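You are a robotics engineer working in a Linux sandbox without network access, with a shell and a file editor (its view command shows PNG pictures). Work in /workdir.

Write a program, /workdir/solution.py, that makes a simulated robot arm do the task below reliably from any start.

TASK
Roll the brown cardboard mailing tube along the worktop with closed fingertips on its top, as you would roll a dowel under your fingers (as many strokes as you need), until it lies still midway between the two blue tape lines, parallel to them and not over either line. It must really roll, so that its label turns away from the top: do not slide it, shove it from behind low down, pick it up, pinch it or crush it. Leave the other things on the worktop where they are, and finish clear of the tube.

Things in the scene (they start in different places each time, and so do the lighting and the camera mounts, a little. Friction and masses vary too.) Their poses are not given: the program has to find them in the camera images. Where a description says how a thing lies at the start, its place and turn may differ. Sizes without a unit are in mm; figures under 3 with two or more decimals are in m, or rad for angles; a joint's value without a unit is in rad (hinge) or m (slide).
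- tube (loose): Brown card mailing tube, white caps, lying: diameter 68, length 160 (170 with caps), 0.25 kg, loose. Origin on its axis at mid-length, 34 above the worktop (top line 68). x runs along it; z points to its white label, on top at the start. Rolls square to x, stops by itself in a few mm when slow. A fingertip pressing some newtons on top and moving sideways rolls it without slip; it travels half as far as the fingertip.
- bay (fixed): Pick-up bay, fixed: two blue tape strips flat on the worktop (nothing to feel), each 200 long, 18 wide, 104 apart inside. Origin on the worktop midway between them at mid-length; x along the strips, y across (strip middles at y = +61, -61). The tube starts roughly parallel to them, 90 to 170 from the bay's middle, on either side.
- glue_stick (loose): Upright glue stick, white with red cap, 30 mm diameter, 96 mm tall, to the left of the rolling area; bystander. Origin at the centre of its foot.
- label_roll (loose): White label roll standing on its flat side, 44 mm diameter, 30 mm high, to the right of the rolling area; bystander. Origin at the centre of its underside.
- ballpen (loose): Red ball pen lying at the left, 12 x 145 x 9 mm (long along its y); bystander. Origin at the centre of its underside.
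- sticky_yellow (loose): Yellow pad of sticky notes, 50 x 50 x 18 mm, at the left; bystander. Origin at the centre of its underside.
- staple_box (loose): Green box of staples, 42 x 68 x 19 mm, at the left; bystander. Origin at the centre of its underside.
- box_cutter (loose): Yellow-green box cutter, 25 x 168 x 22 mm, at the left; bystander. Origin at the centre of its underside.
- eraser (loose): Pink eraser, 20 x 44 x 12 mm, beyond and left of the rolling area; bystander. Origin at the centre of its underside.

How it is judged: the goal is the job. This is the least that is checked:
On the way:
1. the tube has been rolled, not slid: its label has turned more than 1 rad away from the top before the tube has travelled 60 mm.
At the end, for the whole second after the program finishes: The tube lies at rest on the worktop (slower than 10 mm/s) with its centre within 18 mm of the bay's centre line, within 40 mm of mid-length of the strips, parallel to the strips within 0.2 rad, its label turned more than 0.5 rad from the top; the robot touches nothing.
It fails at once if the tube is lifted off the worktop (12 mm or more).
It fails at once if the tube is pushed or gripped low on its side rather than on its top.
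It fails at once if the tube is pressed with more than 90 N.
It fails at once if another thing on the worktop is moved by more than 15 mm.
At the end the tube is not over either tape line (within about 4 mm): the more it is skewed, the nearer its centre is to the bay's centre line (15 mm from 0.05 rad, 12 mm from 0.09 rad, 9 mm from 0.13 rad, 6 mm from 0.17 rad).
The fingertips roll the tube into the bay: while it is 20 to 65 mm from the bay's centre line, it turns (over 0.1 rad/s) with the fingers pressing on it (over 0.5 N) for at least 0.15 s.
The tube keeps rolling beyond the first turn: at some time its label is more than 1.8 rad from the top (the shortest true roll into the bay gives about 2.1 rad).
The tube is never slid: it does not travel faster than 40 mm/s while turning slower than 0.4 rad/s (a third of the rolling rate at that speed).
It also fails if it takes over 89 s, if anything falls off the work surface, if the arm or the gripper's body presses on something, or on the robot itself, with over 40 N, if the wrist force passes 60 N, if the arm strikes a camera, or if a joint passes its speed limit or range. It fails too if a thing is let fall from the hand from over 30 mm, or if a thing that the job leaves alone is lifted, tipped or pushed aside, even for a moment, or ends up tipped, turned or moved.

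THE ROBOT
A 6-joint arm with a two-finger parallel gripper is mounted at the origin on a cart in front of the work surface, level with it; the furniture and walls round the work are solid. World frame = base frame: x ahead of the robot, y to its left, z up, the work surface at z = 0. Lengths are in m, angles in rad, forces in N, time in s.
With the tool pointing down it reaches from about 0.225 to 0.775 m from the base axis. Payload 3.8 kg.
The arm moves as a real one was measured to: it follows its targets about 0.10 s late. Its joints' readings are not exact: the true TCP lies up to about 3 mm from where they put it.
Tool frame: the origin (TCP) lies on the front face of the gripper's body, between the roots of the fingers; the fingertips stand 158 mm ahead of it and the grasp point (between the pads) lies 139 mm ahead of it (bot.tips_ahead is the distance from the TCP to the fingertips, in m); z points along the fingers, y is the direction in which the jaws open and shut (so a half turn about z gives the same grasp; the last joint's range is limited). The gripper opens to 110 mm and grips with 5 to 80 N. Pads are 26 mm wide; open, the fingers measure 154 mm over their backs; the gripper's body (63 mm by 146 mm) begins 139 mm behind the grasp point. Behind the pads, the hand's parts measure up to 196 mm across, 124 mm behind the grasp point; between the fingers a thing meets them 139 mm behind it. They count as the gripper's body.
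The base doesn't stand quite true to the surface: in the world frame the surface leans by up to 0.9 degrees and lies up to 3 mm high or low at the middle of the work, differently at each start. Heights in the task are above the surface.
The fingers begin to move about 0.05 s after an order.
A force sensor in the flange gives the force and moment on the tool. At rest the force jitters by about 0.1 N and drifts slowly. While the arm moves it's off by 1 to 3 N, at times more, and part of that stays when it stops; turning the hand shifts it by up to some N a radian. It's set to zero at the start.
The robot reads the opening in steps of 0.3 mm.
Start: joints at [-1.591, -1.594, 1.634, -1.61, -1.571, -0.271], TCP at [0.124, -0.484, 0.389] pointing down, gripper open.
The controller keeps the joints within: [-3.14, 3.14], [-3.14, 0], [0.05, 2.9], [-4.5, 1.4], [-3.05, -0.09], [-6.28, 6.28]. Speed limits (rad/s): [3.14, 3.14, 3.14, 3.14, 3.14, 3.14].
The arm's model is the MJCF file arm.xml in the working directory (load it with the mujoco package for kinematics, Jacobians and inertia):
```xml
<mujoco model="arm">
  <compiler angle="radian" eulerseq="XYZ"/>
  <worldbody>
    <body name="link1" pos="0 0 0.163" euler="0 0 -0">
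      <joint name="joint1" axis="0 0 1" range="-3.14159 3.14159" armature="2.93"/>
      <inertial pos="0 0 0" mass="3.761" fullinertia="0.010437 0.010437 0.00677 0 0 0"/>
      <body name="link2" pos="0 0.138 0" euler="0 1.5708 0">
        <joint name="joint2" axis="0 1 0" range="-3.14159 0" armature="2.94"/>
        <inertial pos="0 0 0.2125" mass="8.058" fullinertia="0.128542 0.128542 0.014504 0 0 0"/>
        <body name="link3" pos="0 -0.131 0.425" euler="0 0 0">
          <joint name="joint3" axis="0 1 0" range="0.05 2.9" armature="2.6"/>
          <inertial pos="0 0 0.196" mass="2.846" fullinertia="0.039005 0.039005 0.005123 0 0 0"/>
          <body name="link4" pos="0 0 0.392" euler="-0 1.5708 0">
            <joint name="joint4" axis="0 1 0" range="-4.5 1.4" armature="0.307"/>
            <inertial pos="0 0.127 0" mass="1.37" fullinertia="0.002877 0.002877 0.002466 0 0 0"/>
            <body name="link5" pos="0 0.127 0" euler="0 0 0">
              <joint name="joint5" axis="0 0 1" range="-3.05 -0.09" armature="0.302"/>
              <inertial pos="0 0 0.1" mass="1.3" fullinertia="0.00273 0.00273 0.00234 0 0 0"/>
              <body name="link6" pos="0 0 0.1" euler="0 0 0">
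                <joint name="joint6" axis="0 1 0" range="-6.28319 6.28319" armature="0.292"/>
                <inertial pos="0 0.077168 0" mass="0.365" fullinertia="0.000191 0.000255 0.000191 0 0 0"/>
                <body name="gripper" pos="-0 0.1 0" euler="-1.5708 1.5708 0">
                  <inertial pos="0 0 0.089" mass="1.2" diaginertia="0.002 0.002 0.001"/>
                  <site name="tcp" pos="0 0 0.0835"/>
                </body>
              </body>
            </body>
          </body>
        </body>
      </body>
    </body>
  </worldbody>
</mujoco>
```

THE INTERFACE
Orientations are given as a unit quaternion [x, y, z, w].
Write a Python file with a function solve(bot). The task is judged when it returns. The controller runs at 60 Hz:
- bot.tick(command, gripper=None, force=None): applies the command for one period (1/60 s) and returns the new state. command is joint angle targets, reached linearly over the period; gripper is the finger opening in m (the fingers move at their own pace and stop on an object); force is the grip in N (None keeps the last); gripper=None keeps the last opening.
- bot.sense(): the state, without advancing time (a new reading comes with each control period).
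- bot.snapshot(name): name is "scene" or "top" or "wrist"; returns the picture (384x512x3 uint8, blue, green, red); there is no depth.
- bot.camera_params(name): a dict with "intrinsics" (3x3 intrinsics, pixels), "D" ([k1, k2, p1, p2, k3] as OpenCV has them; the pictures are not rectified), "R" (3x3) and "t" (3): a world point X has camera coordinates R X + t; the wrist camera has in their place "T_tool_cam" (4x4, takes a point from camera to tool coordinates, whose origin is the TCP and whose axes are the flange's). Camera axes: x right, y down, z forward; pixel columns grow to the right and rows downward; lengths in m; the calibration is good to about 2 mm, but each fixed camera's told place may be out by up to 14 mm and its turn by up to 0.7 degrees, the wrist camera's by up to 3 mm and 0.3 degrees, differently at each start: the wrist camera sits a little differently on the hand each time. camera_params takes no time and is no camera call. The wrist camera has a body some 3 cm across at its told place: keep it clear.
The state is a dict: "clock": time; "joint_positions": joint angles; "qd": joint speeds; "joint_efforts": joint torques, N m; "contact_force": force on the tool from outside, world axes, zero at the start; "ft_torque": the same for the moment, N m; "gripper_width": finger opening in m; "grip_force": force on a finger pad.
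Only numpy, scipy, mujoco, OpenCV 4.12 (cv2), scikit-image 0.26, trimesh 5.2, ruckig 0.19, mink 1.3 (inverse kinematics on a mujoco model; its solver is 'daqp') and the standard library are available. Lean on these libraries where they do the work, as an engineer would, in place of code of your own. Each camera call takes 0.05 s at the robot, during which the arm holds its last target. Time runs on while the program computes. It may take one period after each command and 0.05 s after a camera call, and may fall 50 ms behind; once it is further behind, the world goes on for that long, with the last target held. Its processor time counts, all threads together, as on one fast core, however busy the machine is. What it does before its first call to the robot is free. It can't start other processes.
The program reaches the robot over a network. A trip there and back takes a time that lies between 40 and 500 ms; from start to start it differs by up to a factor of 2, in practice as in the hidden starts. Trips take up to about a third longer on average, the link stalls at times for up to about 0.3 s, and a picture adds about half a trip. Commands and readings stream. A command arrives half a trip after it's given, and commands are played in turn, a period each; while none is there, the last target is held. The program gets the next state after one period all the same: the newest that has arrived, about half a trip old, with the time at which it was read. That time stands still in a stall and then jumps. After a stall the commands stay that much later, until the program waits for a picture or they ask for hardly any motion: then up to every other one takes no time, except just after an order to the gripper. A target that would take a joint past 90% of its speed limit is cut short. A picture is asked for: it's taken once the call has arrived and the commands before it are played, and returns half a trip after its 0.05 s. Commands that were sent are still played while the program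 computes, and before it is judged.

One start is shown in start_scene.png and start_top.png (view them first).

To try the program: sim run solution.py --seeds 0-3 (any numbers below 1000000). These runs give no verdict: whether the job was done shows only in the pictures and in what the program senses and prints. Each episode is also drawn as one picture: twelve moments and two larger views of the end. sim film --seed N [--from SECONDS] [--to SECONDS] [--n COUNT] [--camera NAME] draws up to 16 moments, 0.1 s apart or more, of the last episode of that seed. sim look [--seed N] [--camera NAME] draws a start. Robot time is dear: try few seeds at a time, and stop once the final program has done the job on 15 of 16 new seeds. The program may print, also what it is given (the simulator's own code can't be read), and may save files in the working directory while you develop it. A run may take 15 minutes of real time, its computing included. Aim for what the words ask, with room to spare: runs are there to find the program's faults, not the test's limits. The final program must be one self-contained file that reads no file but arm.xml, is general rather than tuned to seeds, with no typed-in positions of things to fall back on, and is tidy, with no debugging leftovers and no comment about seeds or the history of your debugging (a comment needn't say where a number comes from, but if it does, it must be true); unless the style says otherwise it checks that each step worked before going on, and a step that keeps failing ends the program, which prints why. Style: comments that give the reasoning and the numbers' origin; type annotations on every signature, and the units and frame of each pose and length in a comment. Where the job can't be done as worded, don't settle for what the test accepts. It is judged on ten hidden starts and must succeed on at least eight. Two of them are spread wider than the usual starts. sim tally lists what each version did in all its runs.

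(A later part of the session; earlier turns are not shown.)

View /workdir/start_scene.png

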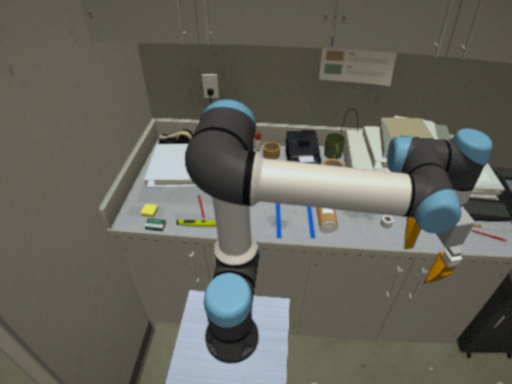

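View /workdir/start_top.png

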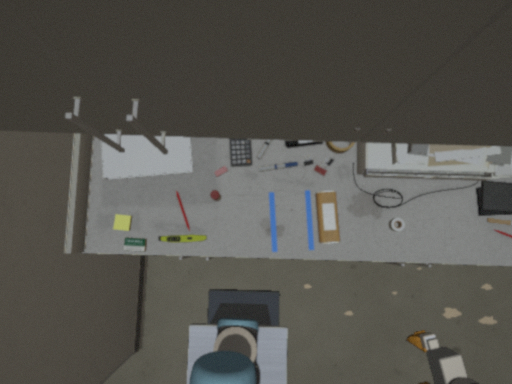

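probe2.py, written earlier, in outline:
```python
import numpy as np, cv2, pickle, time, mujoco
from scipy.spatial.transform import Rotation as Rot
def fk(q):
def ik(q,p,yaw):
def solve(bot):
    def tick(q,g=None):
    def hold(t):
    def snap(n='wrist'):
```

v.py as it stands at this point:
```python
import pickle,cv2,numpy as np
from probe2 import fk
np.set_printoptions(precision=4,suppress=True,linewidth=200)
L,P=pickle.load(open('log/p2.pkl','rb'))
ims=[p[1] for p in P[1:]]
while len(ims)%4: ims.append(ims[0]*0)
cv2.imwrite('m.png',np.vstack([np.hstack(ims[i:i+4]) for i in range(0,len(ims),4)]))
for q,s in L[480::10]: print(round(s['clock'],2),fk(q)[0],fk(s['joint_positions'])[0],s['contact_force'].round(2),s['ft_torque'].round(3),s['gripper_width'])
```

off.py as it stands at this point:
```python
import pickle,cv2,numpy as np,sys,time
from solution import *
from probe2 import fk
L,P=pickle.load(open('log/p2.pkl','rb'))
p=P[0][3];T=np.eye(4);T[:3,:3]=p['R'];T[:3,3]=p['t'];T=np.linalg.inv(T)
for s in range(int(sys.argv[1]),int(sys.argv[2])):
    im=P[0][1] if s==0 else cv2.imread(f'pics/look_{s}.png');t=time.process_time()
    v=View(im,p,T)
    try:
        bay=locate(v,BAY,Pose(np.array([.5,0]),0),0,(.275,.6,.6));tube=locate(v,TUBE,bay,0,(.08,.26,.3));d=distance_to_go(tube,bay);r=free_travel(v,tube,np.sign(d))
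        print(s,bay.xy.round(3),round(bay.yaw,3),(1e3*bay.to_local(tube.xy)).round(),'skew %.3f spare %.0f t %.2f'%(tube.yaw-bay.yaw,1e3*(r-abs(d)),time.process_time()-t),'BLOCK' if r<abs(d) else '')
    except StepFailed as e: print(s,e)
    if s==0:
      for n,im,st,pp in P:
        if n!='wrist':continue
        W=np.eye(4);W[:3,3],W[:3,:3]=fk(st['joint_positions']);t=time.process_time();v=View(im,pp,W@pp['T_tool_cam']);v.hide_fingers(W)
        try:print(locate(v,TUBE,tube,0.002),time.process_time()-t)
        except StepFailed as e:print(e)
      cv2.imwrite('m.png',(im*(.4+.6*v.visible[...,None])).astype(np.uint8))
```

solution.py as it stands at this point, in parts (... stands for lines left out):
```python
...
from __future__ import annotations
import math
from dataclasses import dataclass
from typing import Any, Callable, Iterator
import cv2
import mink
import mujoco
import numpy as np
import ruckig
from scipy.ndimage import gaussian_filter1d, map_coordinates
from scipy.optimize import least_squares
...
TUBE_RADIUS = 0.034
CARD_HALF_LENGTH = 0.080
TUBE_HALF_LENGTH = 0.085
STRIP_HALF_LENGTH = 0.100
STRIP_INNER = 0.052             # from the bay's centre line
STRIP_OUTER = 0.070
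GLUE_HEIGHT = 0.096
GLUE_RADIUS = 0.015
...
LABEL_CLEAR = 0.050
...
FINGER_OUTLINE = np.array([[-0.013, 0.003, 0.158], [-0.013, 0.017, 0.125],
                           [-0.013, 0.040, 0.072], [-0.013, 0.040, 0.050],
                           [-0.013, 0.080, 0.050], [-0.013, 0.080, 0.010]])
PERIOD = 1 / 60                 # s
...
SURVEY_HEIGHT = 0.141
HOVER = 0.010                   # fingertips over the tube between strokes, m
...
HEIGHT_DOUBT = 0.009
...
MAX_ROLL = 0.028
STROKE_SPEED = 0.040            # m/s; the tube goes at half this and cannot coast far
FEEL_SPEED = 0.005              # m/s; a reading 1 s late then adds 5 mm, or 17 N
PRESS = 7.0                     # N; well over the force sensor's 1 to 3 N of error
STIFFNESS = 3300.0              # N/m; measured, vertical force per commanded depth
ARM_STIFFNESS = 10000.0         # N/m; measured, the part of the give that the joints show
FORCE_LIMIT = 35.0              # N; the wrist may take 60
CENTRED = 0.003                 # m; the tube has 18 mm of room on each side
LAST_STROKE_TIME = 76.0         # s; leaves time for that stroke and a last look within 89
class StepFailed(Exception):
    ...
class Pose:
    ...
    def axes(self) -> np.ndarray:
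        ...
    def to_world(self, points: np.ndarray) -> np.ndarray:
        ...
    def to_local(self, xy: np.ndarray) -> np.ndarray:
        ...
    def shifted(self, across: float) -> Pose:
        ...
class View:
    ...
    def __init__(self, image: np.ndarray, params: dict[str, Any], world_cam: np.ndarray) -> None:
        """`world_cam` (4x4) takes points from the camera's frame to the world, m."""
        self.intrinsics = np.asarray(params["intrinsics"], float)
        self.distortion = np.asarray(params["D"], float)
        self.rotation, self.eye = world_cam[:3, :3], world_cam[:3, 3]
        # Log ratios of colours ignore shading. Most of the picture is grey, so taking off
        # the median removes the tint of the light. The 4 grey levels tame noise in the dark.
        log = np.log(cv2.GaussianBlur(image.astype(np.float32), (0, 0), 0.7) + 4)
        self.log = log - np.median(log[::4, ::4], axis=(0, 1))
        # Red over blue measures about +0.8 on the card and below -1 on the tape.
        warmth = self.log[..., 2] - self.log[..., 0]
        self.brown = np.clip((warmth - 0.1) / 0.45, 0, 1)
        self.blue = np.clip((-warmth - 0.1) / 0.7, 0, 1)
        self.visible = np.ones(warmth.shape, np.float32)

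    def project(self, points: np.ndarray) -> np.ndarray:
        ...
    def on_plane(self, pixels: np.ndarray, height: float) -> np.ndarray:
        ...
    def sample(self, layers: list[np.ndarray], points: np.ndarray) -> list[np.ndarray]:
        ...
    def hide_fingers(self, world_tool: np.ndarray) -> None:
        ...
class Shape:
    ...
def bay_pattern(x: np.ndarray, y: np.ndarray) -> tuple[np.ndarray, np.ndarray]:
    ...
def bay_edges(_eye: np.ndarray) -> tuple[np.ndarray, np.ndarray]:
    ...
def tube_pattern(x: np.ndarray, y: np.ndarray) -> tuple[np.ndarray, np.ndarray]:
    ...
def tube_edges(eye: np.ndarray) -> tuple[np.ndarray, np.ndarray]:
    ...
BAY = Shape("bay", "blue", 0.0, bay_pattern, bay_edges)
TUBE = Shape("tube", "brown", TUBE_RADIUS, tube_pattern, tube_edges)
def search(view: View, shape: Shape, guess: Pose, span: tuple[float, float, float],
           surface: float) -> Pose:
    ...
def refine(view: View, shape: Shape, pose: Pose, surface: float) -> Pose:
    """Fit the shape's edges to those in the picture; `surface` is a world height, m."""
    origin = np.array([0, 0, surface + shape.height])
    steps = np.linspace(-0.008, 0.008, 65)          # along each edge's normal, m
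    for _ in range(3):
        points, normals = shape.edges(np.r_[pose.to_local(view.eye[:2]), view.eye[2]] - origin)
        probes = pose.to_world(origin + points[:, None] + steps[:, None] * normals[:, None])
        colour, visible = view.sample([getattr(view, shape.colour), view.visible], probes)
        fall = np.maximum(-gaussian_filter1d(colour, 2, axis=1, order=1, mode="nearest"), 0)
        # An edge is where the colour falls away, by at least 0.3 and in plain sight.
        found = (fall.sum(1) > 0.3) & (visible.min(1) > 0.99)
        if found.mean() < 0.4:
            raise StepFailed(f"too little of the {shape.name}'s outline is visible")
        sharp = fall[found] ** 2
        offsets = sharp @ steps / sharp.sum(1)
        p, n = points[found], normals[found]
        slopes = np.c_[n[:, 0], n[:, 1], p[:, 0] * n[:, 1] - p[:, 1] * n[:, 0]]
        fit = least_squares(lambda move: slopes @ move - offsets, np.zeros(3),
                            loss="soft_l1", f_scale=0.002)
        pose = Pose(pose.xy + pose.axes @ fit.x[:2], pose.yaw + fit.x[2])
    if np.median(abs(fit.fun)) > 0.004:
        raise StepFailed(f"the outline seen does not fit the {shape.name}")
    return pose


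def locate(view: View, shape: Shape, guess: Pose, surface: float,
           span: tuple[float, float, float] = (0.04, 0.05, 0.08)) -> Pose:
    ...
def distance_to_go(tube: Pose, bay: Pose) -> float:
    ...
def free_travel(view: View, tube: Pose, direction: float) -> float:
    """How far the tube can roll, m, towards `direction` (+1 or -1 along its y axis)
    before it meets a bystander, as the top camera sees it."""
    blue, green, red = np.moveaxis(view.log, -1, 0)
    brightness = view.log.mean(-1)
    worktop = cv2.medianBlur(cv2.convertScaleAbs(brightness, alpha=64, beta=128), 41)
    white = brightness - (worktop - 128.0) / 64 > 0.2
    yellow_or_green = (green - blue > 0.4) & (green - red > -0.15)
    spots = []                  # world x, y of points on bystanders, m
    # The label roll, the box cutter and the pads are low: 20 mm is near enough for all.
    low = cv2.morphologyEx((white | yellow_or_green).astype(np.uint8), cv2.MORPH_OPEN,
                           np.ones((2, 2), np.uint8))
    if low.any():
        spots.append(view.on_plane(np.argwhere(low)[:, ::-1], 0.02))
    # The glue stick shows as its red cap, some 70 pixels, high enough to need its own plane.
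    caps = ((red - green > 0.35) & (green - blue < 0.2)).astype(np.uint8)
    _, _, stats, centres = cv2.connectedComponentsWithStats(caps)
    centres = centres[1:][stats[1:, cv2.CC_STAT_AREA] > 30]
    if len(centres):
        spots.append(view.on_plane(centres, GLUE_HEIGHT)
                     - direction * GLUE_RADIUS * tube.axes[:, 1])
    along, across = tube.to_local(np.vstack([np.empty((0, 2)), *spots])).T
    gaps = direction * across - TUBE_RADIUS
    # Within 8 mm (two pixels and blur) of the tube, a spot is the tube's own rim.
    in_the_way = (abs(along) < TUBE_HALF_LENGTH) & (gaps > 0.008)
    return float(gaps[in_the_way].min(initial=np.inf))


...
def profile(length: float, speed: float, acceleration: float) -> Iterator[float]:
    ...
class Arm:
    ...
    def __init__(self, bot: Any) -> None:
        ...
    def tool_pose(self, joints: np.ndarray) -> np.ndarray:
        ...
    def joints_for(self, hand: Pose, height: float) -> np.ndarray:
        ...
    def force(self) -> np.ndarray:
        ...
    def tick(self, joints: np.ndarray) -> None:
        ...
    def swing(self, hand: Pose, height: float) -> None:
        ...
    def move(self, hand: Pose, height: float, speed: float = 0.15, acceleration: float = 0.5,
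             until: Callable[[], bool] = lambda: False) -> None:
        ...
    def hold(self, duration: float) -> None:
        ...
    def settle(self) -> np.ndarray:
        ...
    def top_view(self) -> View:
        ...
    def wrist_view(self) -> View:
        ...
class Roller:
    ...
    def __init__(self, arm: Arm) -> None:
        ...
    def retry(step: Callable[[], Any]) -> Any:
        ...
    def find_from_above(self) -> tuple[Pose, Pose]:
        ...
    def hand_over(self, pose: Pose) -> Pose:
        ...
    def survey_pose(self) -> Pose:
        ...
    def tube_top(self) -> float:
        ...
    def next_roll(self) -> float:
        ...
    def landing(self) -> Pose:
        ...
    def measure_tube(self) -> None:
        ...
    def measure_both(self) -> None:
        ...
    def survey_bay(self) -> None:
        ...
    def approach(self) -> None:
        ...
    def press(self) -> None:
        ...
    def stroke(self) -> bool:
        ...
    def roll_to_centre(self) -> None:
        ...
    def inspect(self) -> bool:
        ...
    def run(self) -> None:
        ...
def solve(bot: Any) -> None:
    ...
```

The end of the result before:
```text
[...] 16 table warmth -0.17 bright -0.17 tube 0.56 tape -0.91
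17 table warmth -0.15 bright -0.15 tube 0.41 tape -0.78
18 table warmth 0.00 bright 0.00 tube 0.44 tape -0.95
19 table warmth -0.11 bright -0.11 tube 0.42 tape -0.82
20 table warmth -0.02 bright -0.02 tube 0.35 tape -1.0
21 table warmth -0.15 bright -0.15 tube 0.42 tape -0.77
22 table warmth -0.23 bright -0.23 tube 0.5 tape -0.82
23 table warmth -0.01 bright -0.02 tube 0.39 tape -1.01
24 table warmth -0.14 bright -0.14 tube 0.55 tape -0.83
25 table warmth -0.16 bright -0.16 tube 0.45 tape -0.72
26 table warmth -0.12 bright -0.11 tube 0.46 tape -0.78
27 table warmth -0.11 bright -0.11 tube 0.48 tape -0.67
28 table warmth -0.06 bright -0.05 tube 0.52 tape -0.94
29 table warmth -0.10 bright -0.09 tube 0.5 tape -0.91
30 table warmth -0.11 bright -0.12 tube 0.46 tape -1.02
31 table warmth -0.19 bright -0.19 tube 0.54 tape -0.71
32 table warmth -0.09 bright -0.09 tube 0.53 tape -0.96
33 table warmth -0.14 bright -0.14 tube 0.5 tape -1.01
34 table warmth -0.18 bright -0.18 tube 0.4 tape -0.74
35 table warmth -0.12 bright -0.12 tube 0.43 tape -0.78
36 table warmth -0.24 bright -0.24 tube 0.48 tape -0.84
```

```bash
cd /workdir; python - <<'E'
s=open('solution.py').read()
s=s.replace('''        # Log ratios of colours ignore shading. Most of the picture is grey, so taking off
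        # the median removes the tint of the light. The 4 grey levels tame noise in the dark.
''','''        # Log ratios of colours ignore shading; 4 grey levels added tame noise in the dark.
''')
s=s.replace('''        self.log = log - np.median(log[::4, ::4], axis=(0, 1))
        # Red over blue measures about +0.8 on the card and below -1 on the tape.
''','''        # The brightest quarter is mostly grey worktop, which gives the tint of the light.
        some = log[::4, ::4].reshape(-1, 3)
        self.log = log - np.median(some[some.sum(1) >= np.percentile(some.sum(1), 75)], axis=0)
        # Red over blue then measures over +0.35 on the card and under -0.65 on the tape.
''')
s=s.replace("(warmth - 0.1) / 0.45","(warmth - 0.08) / 0.35").replace("(-warmth - 0.1) / 0.7","(-warmth - 0.1) / 0.6")
open('solution.py','w').write(s)
E
for s in $(seq 37 90); do sim look --seed $s --camera top >/dev/null; done; python off.py 0 91
```

```text
0 [ 0.565 -0.114] -0.104 [  5. -99.] skew 0.020 spare 109 t 0.10 
Pose(xy=array([ 0.55568078, -0.21018558]), yaw=np.float64(-0.07411235871735841)) 0.014369292000000033
Pose(xy=array([ 0.55566812, -0.21019259]), yaw=np.float64(-0.07420143082695488)) 0.01541894900000007
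Pose(xy=array([ 0.55574937, -0.20951229]), yaw=np.float64(-0.07899454571115663)) 0.01489010699999982
Pose(xy=array([ 0.55537358, -0.20929236]), yaw=np.float64(-0.07457250623778978)) 0.016495751999999975
Pose(xy=array([ 0.55517301, -0.2093448 ]), yaw=np.float64(-0.07450457185462289)) 0.014546186000000016
Pose(xy=array([ 0.55598903, -0.19933121]), yaw=np.float64(-0.07545283912345122)) 0.015356817999999883
Pose(xy=array([ 0.55615505, -0.19930645]), yaw=np.float64(-0.07656096307870307)) 0.015792019000000046
Pose(xy=array([ 0.55647625, -0.19957122]), yaw=np.float64(-0.0788294848163817)) 0.016656322
1 [ 0.59  -0.082] 0.104 [  1. 136.] skew -0.007 spare 691 t 0.09 
2 [ 0.536 -0.096] -0.057 [   1. -110.] skew -0.045 spare 128 t 0.10 
3 [ 0.519 -0.306] 0.026 [  5. 134.] skew -0.035 spare 488 t 0.09 
4 [ 0.49  -0.169] -0.058 [   2. -141.] skew -0.035 spare 193 t 0.09 
5 [ 0.515 -0.27 ] -0.025 [  8. 136.] skew -0.055 spare 461 t 0.08 
6 [ 0.576 -0.301] 0.028 [ -0. 167.] skew 0.029 spare 463 t 0.09 
7 [ 0.559 -0.022] -0.041 [  2. 101.] skew 0.032 spare -24 t 0.09 BLOCK
8 [ 0.501 -0.005] 0.081 [   7. -139.] skew -0.013 spare 62 t 0.09 
9 [ 0.548 -0.182] 0.044 [-3. 98.] skew 0.039 spare 607 t 0.09 
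10 [ 0.502 -0.108] -0.046 [   0. -158.] skew 0.030 spare -148 t 0.08 BLOCK
11 [ 0.497 -0.069] -0.107 [ -4. -97.] skew -0.034 spare 104 t 0.08 
12 [ 0.538 -0.201] -0.095 [  2. 148.] skew -0.036 spare 528 t 0.08 
13 [ 0.509 -0.196] -0.081 [  0. -95.] skew -0.032 spare 235 t 0.08 
14 [ 0.529 -0.196] 0.097 [ -1. 127.] skew 0.022 spare 601 t 0.08 
15 [ 0.525 -0.114] -0.023 [ -1. 152.] skew -0.028 spare 693 t 0.08 
16 [ 0.525 -0.218] -0.031 [ -2. 166.] skew 0.035 spare 573 t 0.08 
17 [ 0.563 -0.272] -0.013 [  -6. -142.] skew 0.004 spare 319 t 0.08 
18 [ 0.573 -0.099] -0.079 [ -7. 124.] skew 0.004 spare 694 t 0.08 
19 [ 0.528 -0.203] 0.011 [ -7. 138.] skew 0.001 spare 576 t 0.08 
20 the outline seen does not fit the tube
21 [ 0.544 -0.019] 0.025 [   2. -135.] skew 0.028 spare 70 t 0.08 
22 [ 0.546 -0.197] 0.052 [ -1. 106.] skew 0.006 spare 525 t 0.08 
23 the outline seen does not fit the tube
24 [ 0.568 -0.227] -0.005 [ -3. 125.] skew -0.043 spare inf t 0.08 
25 [ 0.557 -0.27 ] -0.046 [  -9. -152.] skew 0.028 spare 351 t 0.09 
26 [ 0.538 -0.074] 0.043 [   5. -126.] skew -0.035 spare 113 t 0.09 
27 [0.536 0.044] -0.1 [  5. -93.] skew -0.007 spare 53 t 0.09 
28 [ 0.507 -0.12 ] -0.072 [  -7. -145.] skew 0.044 spare -135 t 0.09 BLOCK
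29 [ 0.537 -0.176] -0.049 [  -6. -168.] skew -0.015 spare 195 t 0.09 
30 [ 0.497 -0.2  ] -0.001 [   5. -102.] skew -0.034 spare -85 t 0.08 BLOCK
31 [ 0.506 -0.436] -0.007 [ -2. 162.] skew -0.036 spare 289 t 0.08 
32 [0.492 0.065] -0.07 [  -6. -158.] skew -0.013 spare -149 t 0.09 BLOCK
33 [ 0.486 -0.132] -0.055 [  -3. -150.] skew 0.034 spare 243 t 0.08 
34 [ 0.561 -0.04 ] -0.074 [   4. -124.] skew 0.010 spare 59 t 0.09 
35 [ 0.55  -0.372] 0.08 [  6. 169.] skew 0.039 spare 384 t 0.10 
36 [ 0.498 -0.22 ] -0.014 [   4. -129.] skew 0.035 spare 235 t 0.11 
37 [ 0.485 -0.335] 0.023 [  3. 132.] skew -0.045 spare 458 t 0.11 
38 [ 0.53  -0.111] 0.021 [   8. -169.] skew -0.001 spare 123 t 0.11 
39 [ 0.52  -0.198] -0.027 [ -2. 108.] skew -0.025 spare 603 t 0.11 
40 [ 0.488 -0.249] -0.116 [ -2. 100.] skew -0.018 spare inf t 0.11 
41 [ 0.493 -0.215] 0.062 [ -5. 151.] skew 0.034 spare 575 t 0.11 
42 [ 0.502 -0.2  ] -0.035 [  9. 157.] skew 0.022 spare inf t 0.11 
43 [ 0.505 -0.139] -0.058 [   3. -159.] skew -0.026 spare 127 t 0.11 
44 [ 0.536 -0.25 ] 0.101 [  -6. -102.] skew -0.018 spare 389 t 0.11 
45 [ 0.493 -0.184] 0.073 [   1. -107.] skew 0.008 spare 294 t 0.11 
46 [ 0.504 -0.255] 0.014 [ -2. 166.] skew 0.013 spare -158 t 0.11 BLOCK
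47 [ 0.563 -0.137] -0.05 [   8. -146.] skew 0.033 spare 168 t 0.11 
48 [0.483 0.006] 0.059 [   3. -101.] skew -0.003 spare 24 t 0.11 
49 [ 0.5   -0.167] 0.044 [   3. -104.] skew -0.038 spare 207 t 0.11 
50 [ 0.474 -0.089] 0.075 [  -4. -117.] skew 0.004 spare -108 t 0.11 BLOCK
51 [ 0.529 -0.237] -0.079 [ -5. 151.] skew 0.020 spare 487 t 0.11 
52 [ 0.547 -0.094] -0.093 [-1. 93.] skew -0.050 spare 636 t 0.11 
53 [ 0.573 -0.186] 0.069 [  7. 117.] skew 0.015 spare 22 t 0.11 
54 [ 0.497 -0.245] 0.013 [  7. 131.] skew -0.044 spare 482 t 0.11 
55 [ 0.5   -0.159] -0.034 [  2. 109.] skew 0.036 spare 569 t 0.11 
56 the outline seen does not fit the tube
57 [ 0.543 -0.295] -0.054 [ -5. 103.] skew -0.047 spare inf t 0.10 
58 [ 0.524 -0.296] -0.068 [ -7. 154.] skew -0.037 spare 423 t 0.11 
59 [ 0.509 -0.259] -0.076 [-2. 92.] skew 0.035 spare 464 t 0.09 
60 [ 0.543 -0.169] 0.082 [ -8. 134.] skew -0.042 spare inf t 0.08 
61 [ 0.541 -0.077] 0.055 [ 0. 92.] skew 0.050 spare 728 t 0.09 
62 [ 0.515 -0.227] -0.043 [-3. 98.] skew 0.035 spare 572 t 0.09 
63 [ 0.519 -0.225] 0.09 [  -1. -131.] skew 0.029 spare 287 t 0.09 
64 [ 0.517 -0.393] -0.043 [ -5. 163.] skew 0.012 spare inf t 0.09 
65 [ 0.512 -0.136] -0.048 [ -7. 120.] skew -0.047 spare 341 t 0.09 
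66 [ 0.513 -0.116] 0.036 [   3. -149.] skew 0.024 spare 185 t 0.09 
67 [ 0.484 -0.23 ] -0.055 [ -2. 135.] skew -0.015 spare -125 t 0.09 BLOCK
68 [0.515 0.053] -0.001 [   7. -114.] skew 0.001 spare -35 t 0.09 BLOCK
69 [ 0.524 -0.144] 0.052 [  -1. -104.] skew -0.011 spare 155 t 0.09 
70 [ 0.568 -0.039] -0.087 [   2. -123.] skew -0.016 spare 63 t 0.09 
71 [ 0.504 -0.039] 0.011 [  -5. -164.] skew -0.002 spare -154 t 0.08 BLOCK
72 [ 0.518 -0.351] -0.083 [ -4. 141.] skew -0.046 spare 371 t 0.09 
73 [ 0.513 -0.181] 0.09 [  6. 165.] skew -0.036 spare 536 t 0.09 
74 [ 0.562 -0.228] 0.035 [ -0. 129.] skew 0.022 spare 573 t 0.09 
75 [ 0.505 -0.155] 0.033 [   7. -109.] skew 0.044 spare 181 t 0.09 
76 [ 0.542 -0.29 ] -0.105 [  2. 106.] skew -0.041 spare inf t 0.09 
77 [ 0.579 -0.065] -0.089 [  -3. -168.] skew -0.040 spare 99 t 0.10 
78 [ 0.507 -0.142] 0.067 [  1. 144.] skew 0.040 spare 638 t 0.09 
79 [ 0.516 -0.217] -0.117 [  8. 160.] skew -0.015 spare 558 t 0.09 
80 [ 0.528 -0.301] 0.024 [  1. 152.] skew 0.024 spare 474 t 0.09 
81 the outline seen does not fit the tube
82 [ 0.504 -0.108] -0.085 [  0. 108.] skew -0.037 spare 613 t 0.09 
83 [ 0.557 -0.257] -0.042 [  -4. -152.] skew -0.012 spare 257 t 0.10 
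84 [ 0.452 -0.076] 0.053 [  -4. -113.] skew -0.021 spare -88 t 0.09 BLOCK
85 the outline seen does not fit the tube
86 [ 0.503 -0.241] -0.058 [  -3. -108.] skew -0.041 spare 358 t 0.10 
87 [ 0.517 -0.136] -0.105 [ -2. 105.] skew -0.025 spare 332 t 0.09 
88 [ 0.469 -0.338] 0.023 [ -0. 159.] skew -0.023 spare -148 t 0.09 BLOCK
89 [ 0.526 -0.24 ] -0.099 [-0. 97.] skew 0.013 spare 531 t 0.08 
90 [ 0.504 -0.17 ] -0.116 [   2. -169.] skew 0.040 spare -158 t 0.09 BLOCK
```

```bash
cd /workdir; python - <<'E'
import cv2,numpy as np,pickle
from solution import *
L,P=pickle.load(open('log/p2.pkl','rb'))
p=P[0][3];out=[]
for s in (7,10,28,30,32,46,68,84,48,53,20,23,56,81,85):
    im=cv2.imread(f'pics/look_{s}.png');v=View(im,p,np.eye(4))
    b=v.log.mean(-1);w=cv2.medianBlur(cv2.convertScaleAbs(b,alpha=64,beta=128),41);white=b-(w-128.)/64>.2
    o=np.dstack([v.blue,white,v.brown])*255
    t=cv2.resize(np.vstack([im[160:270,200:380],o[160:270,200:380].astype(np.uint8)]),None,fx=2.1,fy=2.1,interpolation=cv2.INTER_NEAREST);cv2.putText(t,str(s),(5,25),0,1,(255,255,255),2);out.append(t)
cv2.imwrite('m.png',np.vstack([np.hstack(out[i:i+5]) for i in (0,5,10)]))
E
```

View /workdir/m.png

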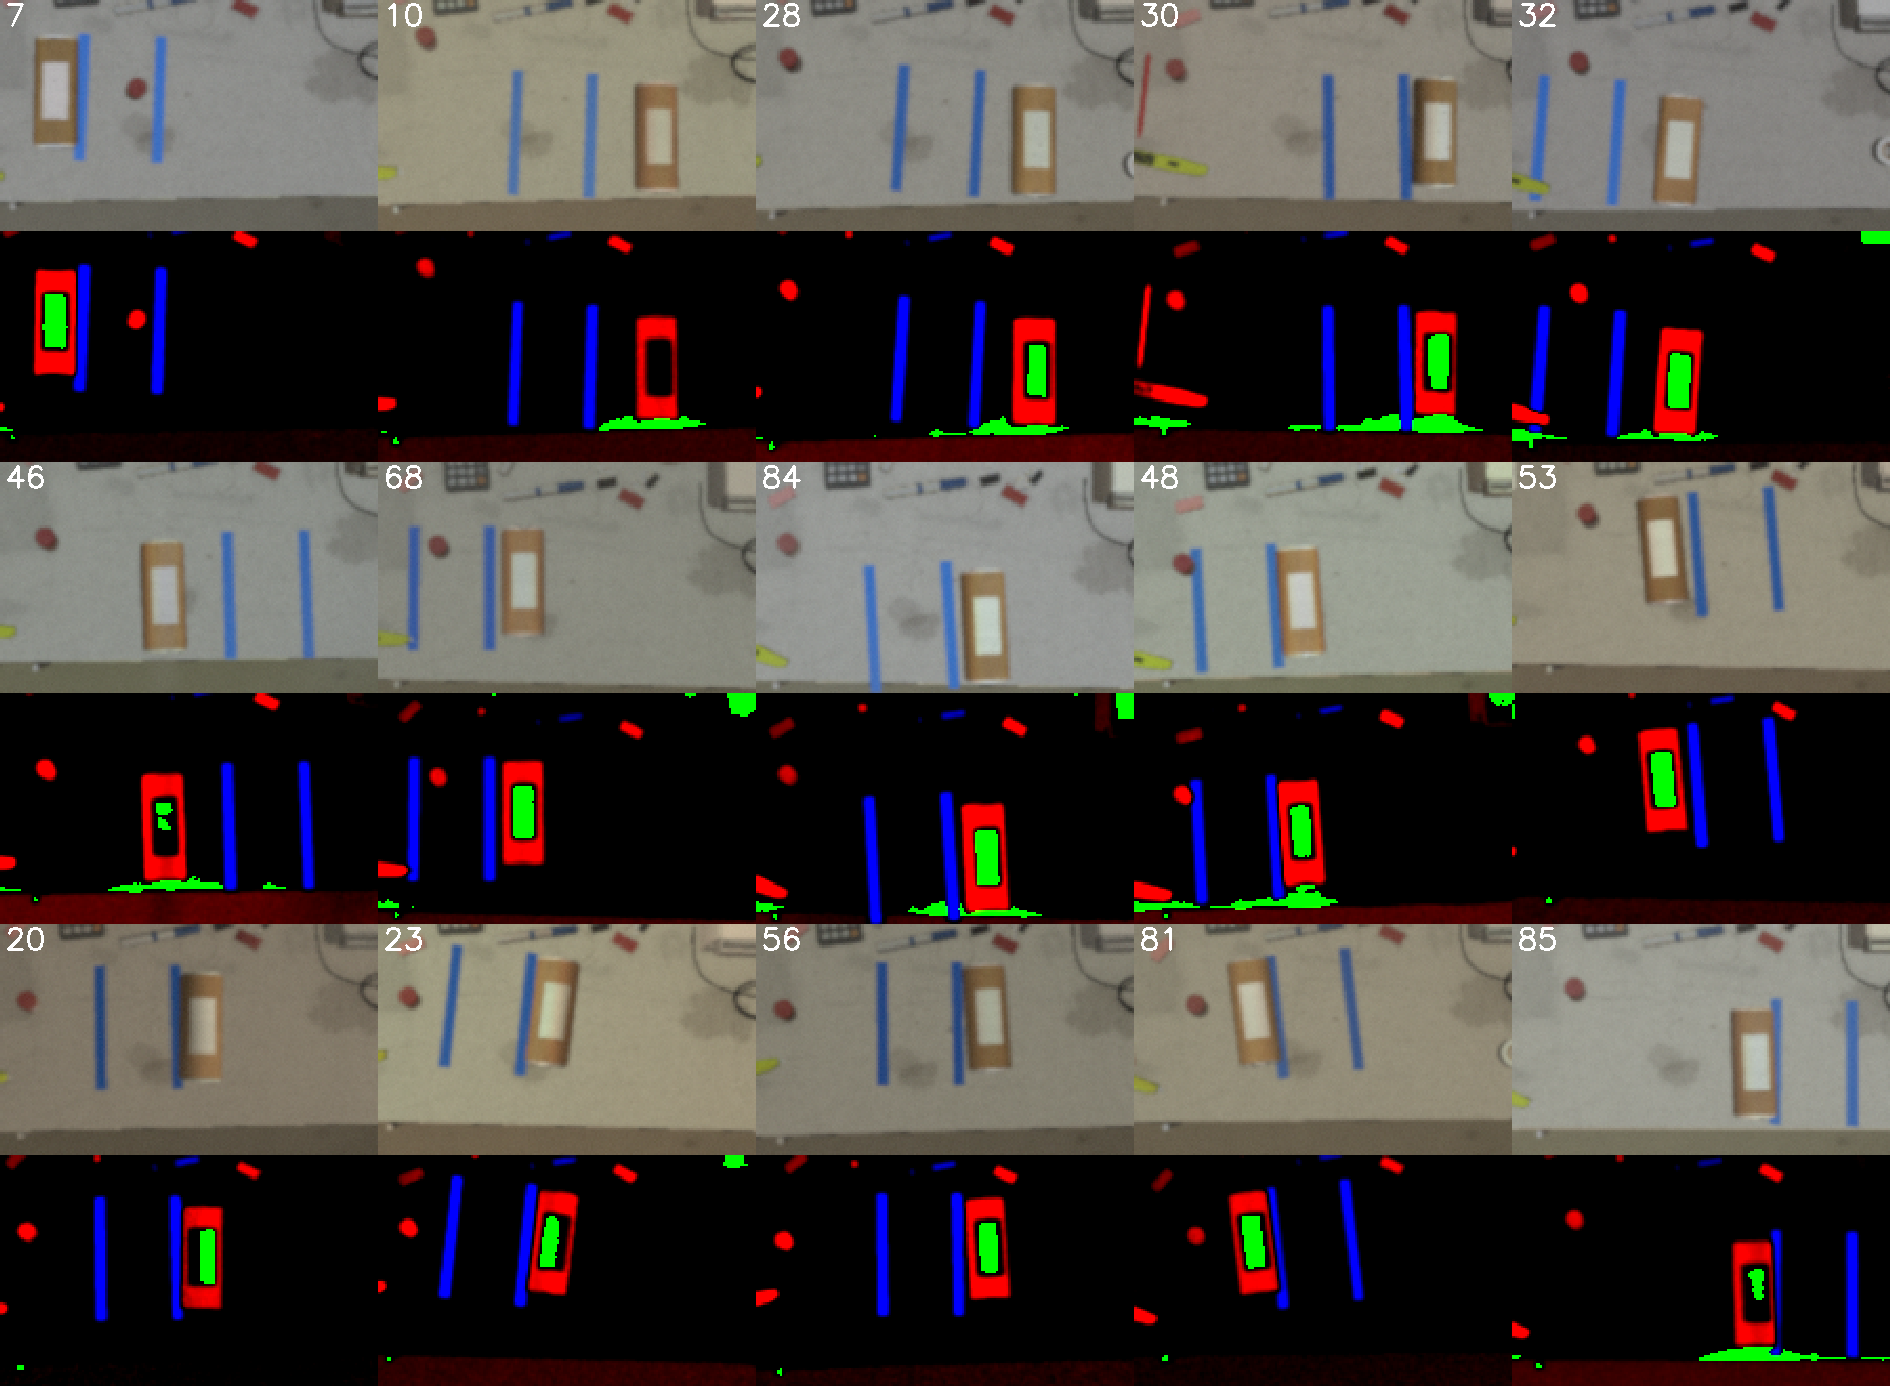

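```bash
cd /workdir; python - <<'E'
s=open('solution.py').read()
s=s.replace('''    worktop = cv2.medianBlur(cv2.convertScaleAbs(brightness, alpha=64, beta=128), 41)
    white = brightness - (worktop - 128.0) / 64 > 0.2
''','''    nearby = (cv2.medianBlur(cv2.convertScaleAbs(brightness, alpha=64, beta=128), 41) - 128.0) / 64
    # White is brighter than both its surroundings and the worktop as a whole (level 0).
    white = brightness > np.maximum(nearby, 0) + 0.15
''')
s=s.replace('''loss="soft_l1", f_scale=0.002)''','''loss="soft_l1", f_scale=2 * pixel)''')
s=s.replace("> 0.004:\n        raise","> 4 * pixel:\n        raise")
s=s.replace('''    steps = np.linspace(-0.008''','''    pixel = (view.eye[2] - origin[2]) / view.intrinsics[0, 0]       # its size there, m
    steps = np.linspace(-0.008''')
open('solution.py','w').write(s)
E
python off.py 1 91 | awk '/BLOCK|tube|bay/ || ($(NF-2)+0<40 && $(NF-2)!="inf")'
cat > tail.py <<'E'

import pickle as _p, time as _t
_solve=solve
class _B:
    def __init__(s,b): s.b=b;s.L=[];s.P=[];s.tips_ahead=b.tips_ahead;s.sense=b.sense;s.camera_params=b.camera_params
    def tick(s,q,**k): r=s.b.tick(q,**k);s.L.append((q,r));return r
    def snapshot(s,n):
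        t=s.b.sense()['clock'];i=s.b.snapshot(n);s.P.append((n,i,s.b.sense(),s.b.camera_params(n),t));return i
def solve(bot):
    b=_B(bot)
    try:_solve(b)
    finally:
        n='log/r_%d.pkl'%(_t.time()*10);print(n,'snap %.2f'%np.median([p[2]['clock']-p[4] for p in b.P]));_p.dump((b.L,b.P),open(n,'wb'))
E
cat solution.py tail.py > dev.py; sim run dev.py --seeds 0-1
```

```text
7 [ 0.559 -0.022] -0.041 [  2. 101.] skew 0.032 spare -24 t 0.10 BLOCK
32 [0.492 0.065] -0.07 [  -6. -158.] skew -0.013 spare 2 t 0.11 
48 [0.483 0.006] 0.059 [   3. -101.] skew -0.003 spare 24 t 0.09 
53 [ 0.573 -0.186] 0.069 [  7. 117.] skew 0.015 spare 22 t 0.11 
68 [0.515 0.053] -0.001 [   7. -114.] skew 0.001 spare -35 t 0.08 BLOCK
seed 0: ran (19.9 s, 0.12 s of it while the program computed)
  peaks (forces smoothed over 0.04 s; joint_speed as a share of its limit): {'wrist_N': 14.81, 'joint_speed': 0.38}
  printed:
    Stroke: rolled +25.1 of +24.5 mm, +73.0 mm to go.
    Trying again: too little of the tube's outline is visible.
    Trying again: too little of the tube's outline is visible.
    Stopped: too little of the tube's outline is visible.
    log/r_17992150041.pkl snap 0.14
seed 1: ran (35.76 s, 0.16 s of it while the program computed)
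  peaks (forces smoothed over 0.04 s; joint_speed as a share of its limit): {'wrist_N': 14.94, 'joint_speed': 0.38}
  printed:
    Stroke: rolled -27.7 of -27.4 mm, -109.4 mm to go.
    Stroke: rolled -27.7 of -27.3 mm, -81.8 mm to go.
    Stroke: rolled -28.2 of -27.3 mm, -53.7 mm to go.
    Stroke: rolled -27.4 of -26.8 mm, -26.2 mm to go.
    Stroke: rolled -26.6 of -26.2 mm, +0.7 mm to go.
    Done: the tube lies -1.7 mm from the centre line, +2.2 mm from mid-length, skewed -0.009 rad, 15.5 mm clear of the tape.
    log/r_17992150176.pkl snap 0.18
seed 0 drawn, picture: /workdir/pics/film_4_0.png
seed 1 drawn, picture: /workdir/pics/film_4_1.png
2 run
```

```bash
cd /workdir; cat > v.py <<'E'
import pickle,cv2,numpy as np,sys
from probe2 import fk
from solution import *
rows=[]
for f in sys.argv[1:]:
    L,P=pickle.load(open(f,'rb'))
    ims=[]
    for n,im,st,pp,_ in P[1:]:
        W=np.eye(4);W[:3,3],W[:3,:3]=fk(st['joint_positions']);v=View(im,pp,W@pp['T_tool_cam']);v.hide_fingers(W)
        ims.append(np.vstack([im,(np.dstack([v.blue,.3-.3*v.visible,v.brown])*255).astype(np.uint8)]))
    ims=ims[:9]
    while len(ims)<9:ims.append(ims[0]*0)
    rows.append(cv2.resize(np.hstack(ims),None,fx=.43,fy=.43,interpolation=cv2.INTER_AREA))
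    t=np.array([s['clock'] for q,s in L]);F=np.array([s['contact_force'] for q,s in L]);X=np.array([fk(s['joint_positions'])[0] for q,s in L])
    g=np.full((300,rows[-1].shape[1],3),255,np.uint8);u=t/t[-1]*g.shape[1]
    for k in (0,5,10,15):cv2.line(g,(0,250-k*14),(3000,250-k*14),(200,200,200))
    for y,c in ((F[:,2]*14,(0,0,255)),(F[:,1]*14,(0,160,0)),((X[:,2]-.215)*5000,(255,0,0)),((X[:,1]-X[300:,1].min())*1000,(0,0,0))):cv2.polylines(g,[np.c_[u,250-y].astype(np.int32)],False,c)
    rows.append(g)
cv2.imwrite('m.png',np.vstack(rows))
E
python v.py log/r_*
```

View /workdir/m.png

View /workdir/pics/film_4_1.png

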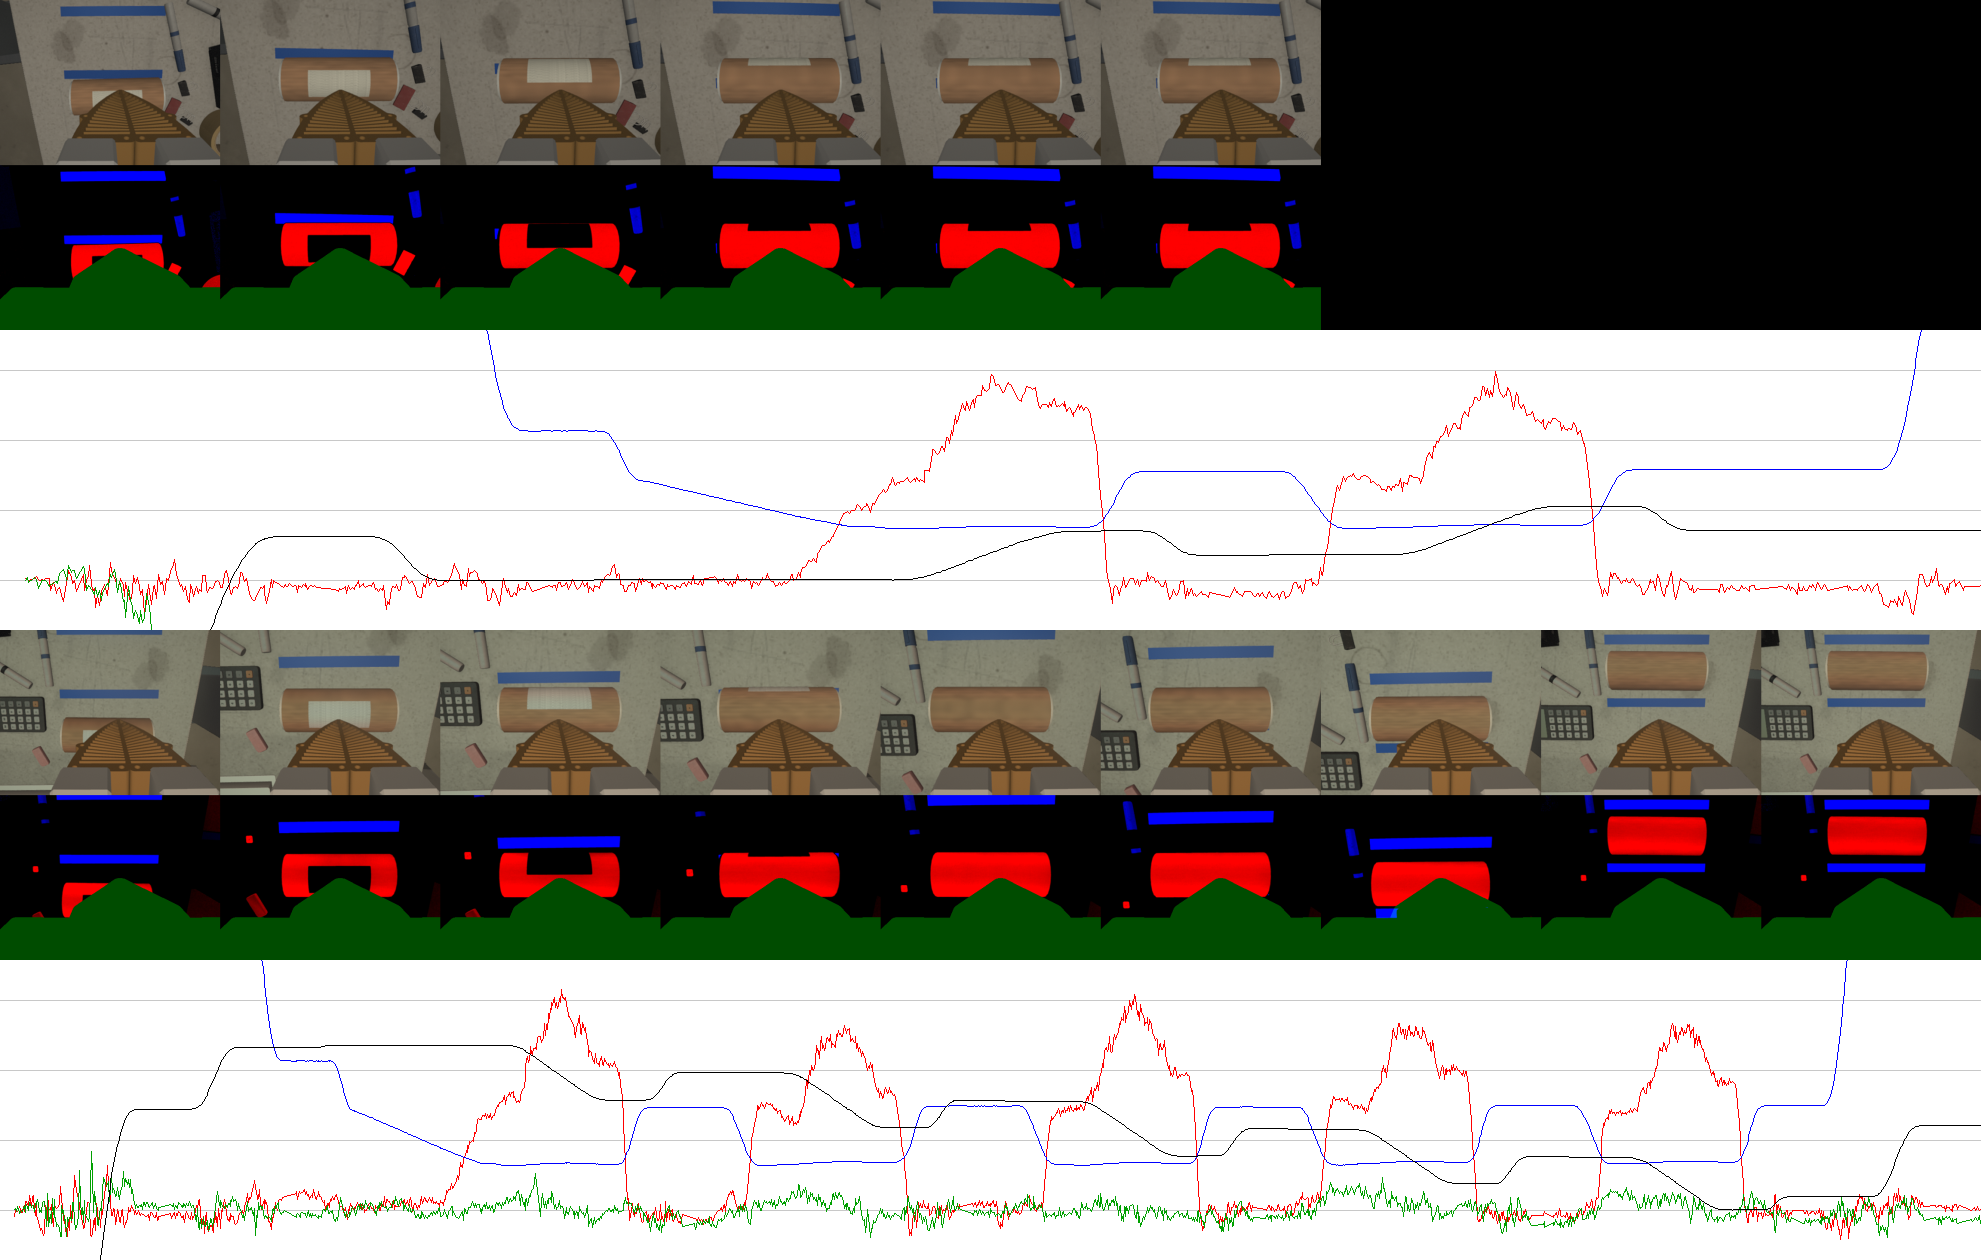

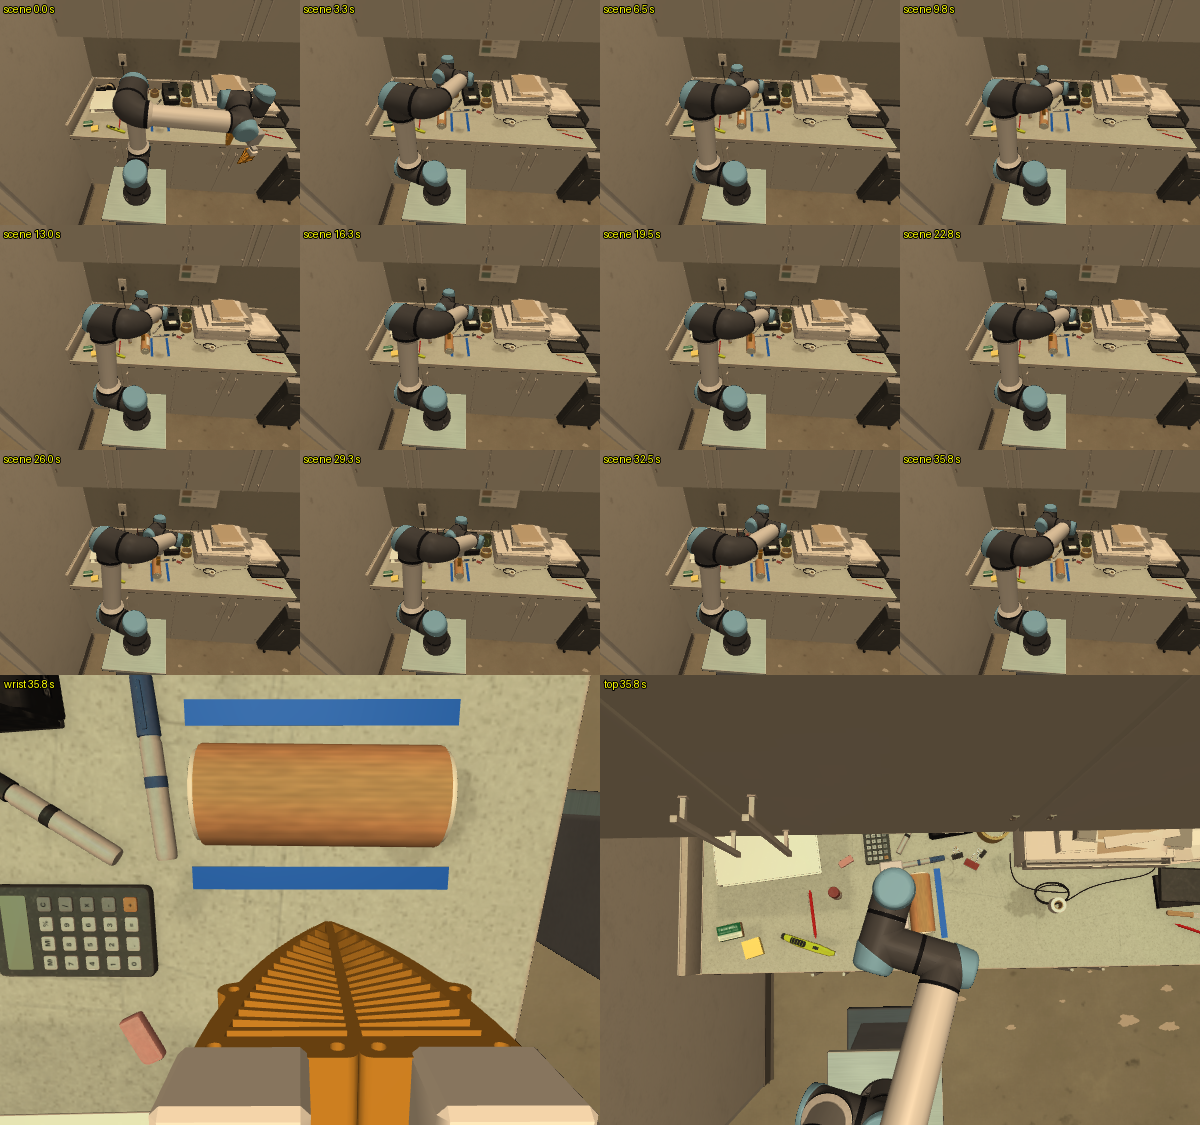

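```bash
cd /workdir; cat > dbg.py <<'E'
import pickle,cv2,numpy as np,sys,glob
from probe2 import fk
from solution import *
from scipy.optimize import least_squares
fs=sorted(glob.glob('log/r_*'))
L,P=pickle.load(open(fs[0],'rb'));ims=[]
for n,im,st,pp,_ in P[2:6]:
    W=np.eye(4);W[:3,3],W[:3,:3]=fk(st['joint_positions']);v=View(im,pp,W@pp['T_tool_cam']);v.hide_fingers(W)
    g=Pose(W[:2,3]+[0,.012],-.075);p=search(v,TUBE,g,(.04,.05,.08),0.);print(g,p)
    pts,nn=tube_edges(np.r_[p.to_local(v.eye[:2]),v.eye[2]-.034]);im=(im*(.5+.5*v.visible[...,None])).astype(np.uint8)
    for a,b in zip(v.project(p.to_world(pts-.008*nn+[0,0,.034])),v.project(p.to_world(pts+.008*nn+[0,0,.034]))):cv2.line(im,tuple(a.astype(int)),tuple(b.astype(int)),(0,255,0))
    ims.append(im)
g=np.full((400,2048,3),255,np.uint8)
for f in fs:
  L,P=pickle.load(open(f,'rb'))
  F=np.array([s['contact_force'] for q,s in L]);X=np.array([fk(s['joint_positions'])[0] for q,s in L]);C=np.array([fk(q)[0] for q,s in L])
  on=np.r_[0,F[:,2]>3.5,0].astype(int);a=np.where(np.diff(on)==1)[0];b=np.where(np.diff(on)==-1)[0]
  for i,j in zip(a,b):
    if j-i<80:continue
    d=np.linalg.norm(X[i:j,:2]-X[i,:2],axis=1)*1e3;e=d/2-d.max()/4;m=(d>.3)&(d<d.max()-.3);f=F[i:j,2]
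    r=least_squares(lambda p:(p[0]-3.3*np.maximum(abs(e-p[1])-p[2],0)**2/68-f)[m],[14,0,2]);print(r.x.round(2),np.polyfit(e[m],f[m],2).round(3),np.std(r.fun).round(2))
    cv2.polylines(g,[np.c_[1000+e*60,390-f*22].astype(np.int32)],False,[int(x) for x in np.random.randint(0,200,3)])
cv2.imwrite('m.png',np.vstack([np.hstack(ims),g]))
E
python dbg.py
```

View /workdir/m.png

```text
Pose(xy=array([ 0.55494668, -0.21581935]), yaw=-0.075) Pose(xy=array([ 0.55893543, -0.21611907]), yaw=np.float64(-0.075))
Pose(xy=array([ 0.55700245, -0.19069323]), yaw=-0.075) Pose(xy=array([ 0.56099121, -0.19099295]), yaw=np.float64(-0.075))
Pose(xy=array([ 0.55886506, -0.16572225]), yaw=-0.075) Pose(xy=array([ 0.57083132, -0.1666214 ]), yaw=np.float64(-0.075))
Pose(xy=array([ 0.55885938, -0.16572142]), yaw=-0.075) Pose(xy=array([ 0.57082565, -0.16662058]), yaw=np.float64(-0.075))
[13.44  3.63  3.25] [-0.027  0.233 13.34 ] 0.6
[12.86  3.05  2.73] [-0.028  0.214 12.728] 0.71
[14.08  1.45  2.83] [-0.03   0.101 14.347] 0.68
[12.32  1.63  3.12] [-0.029  0.111 12.628] 0.43
[13.82  1.57  2.68] [-0.031  0.115 14.026] 0.64
[12.44  1.52  3.49] [-0.026  0.095 12.73 ] 0.6
[12.49  1.21  3.05] [-0.028  0.085 12.767] 0.47
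```

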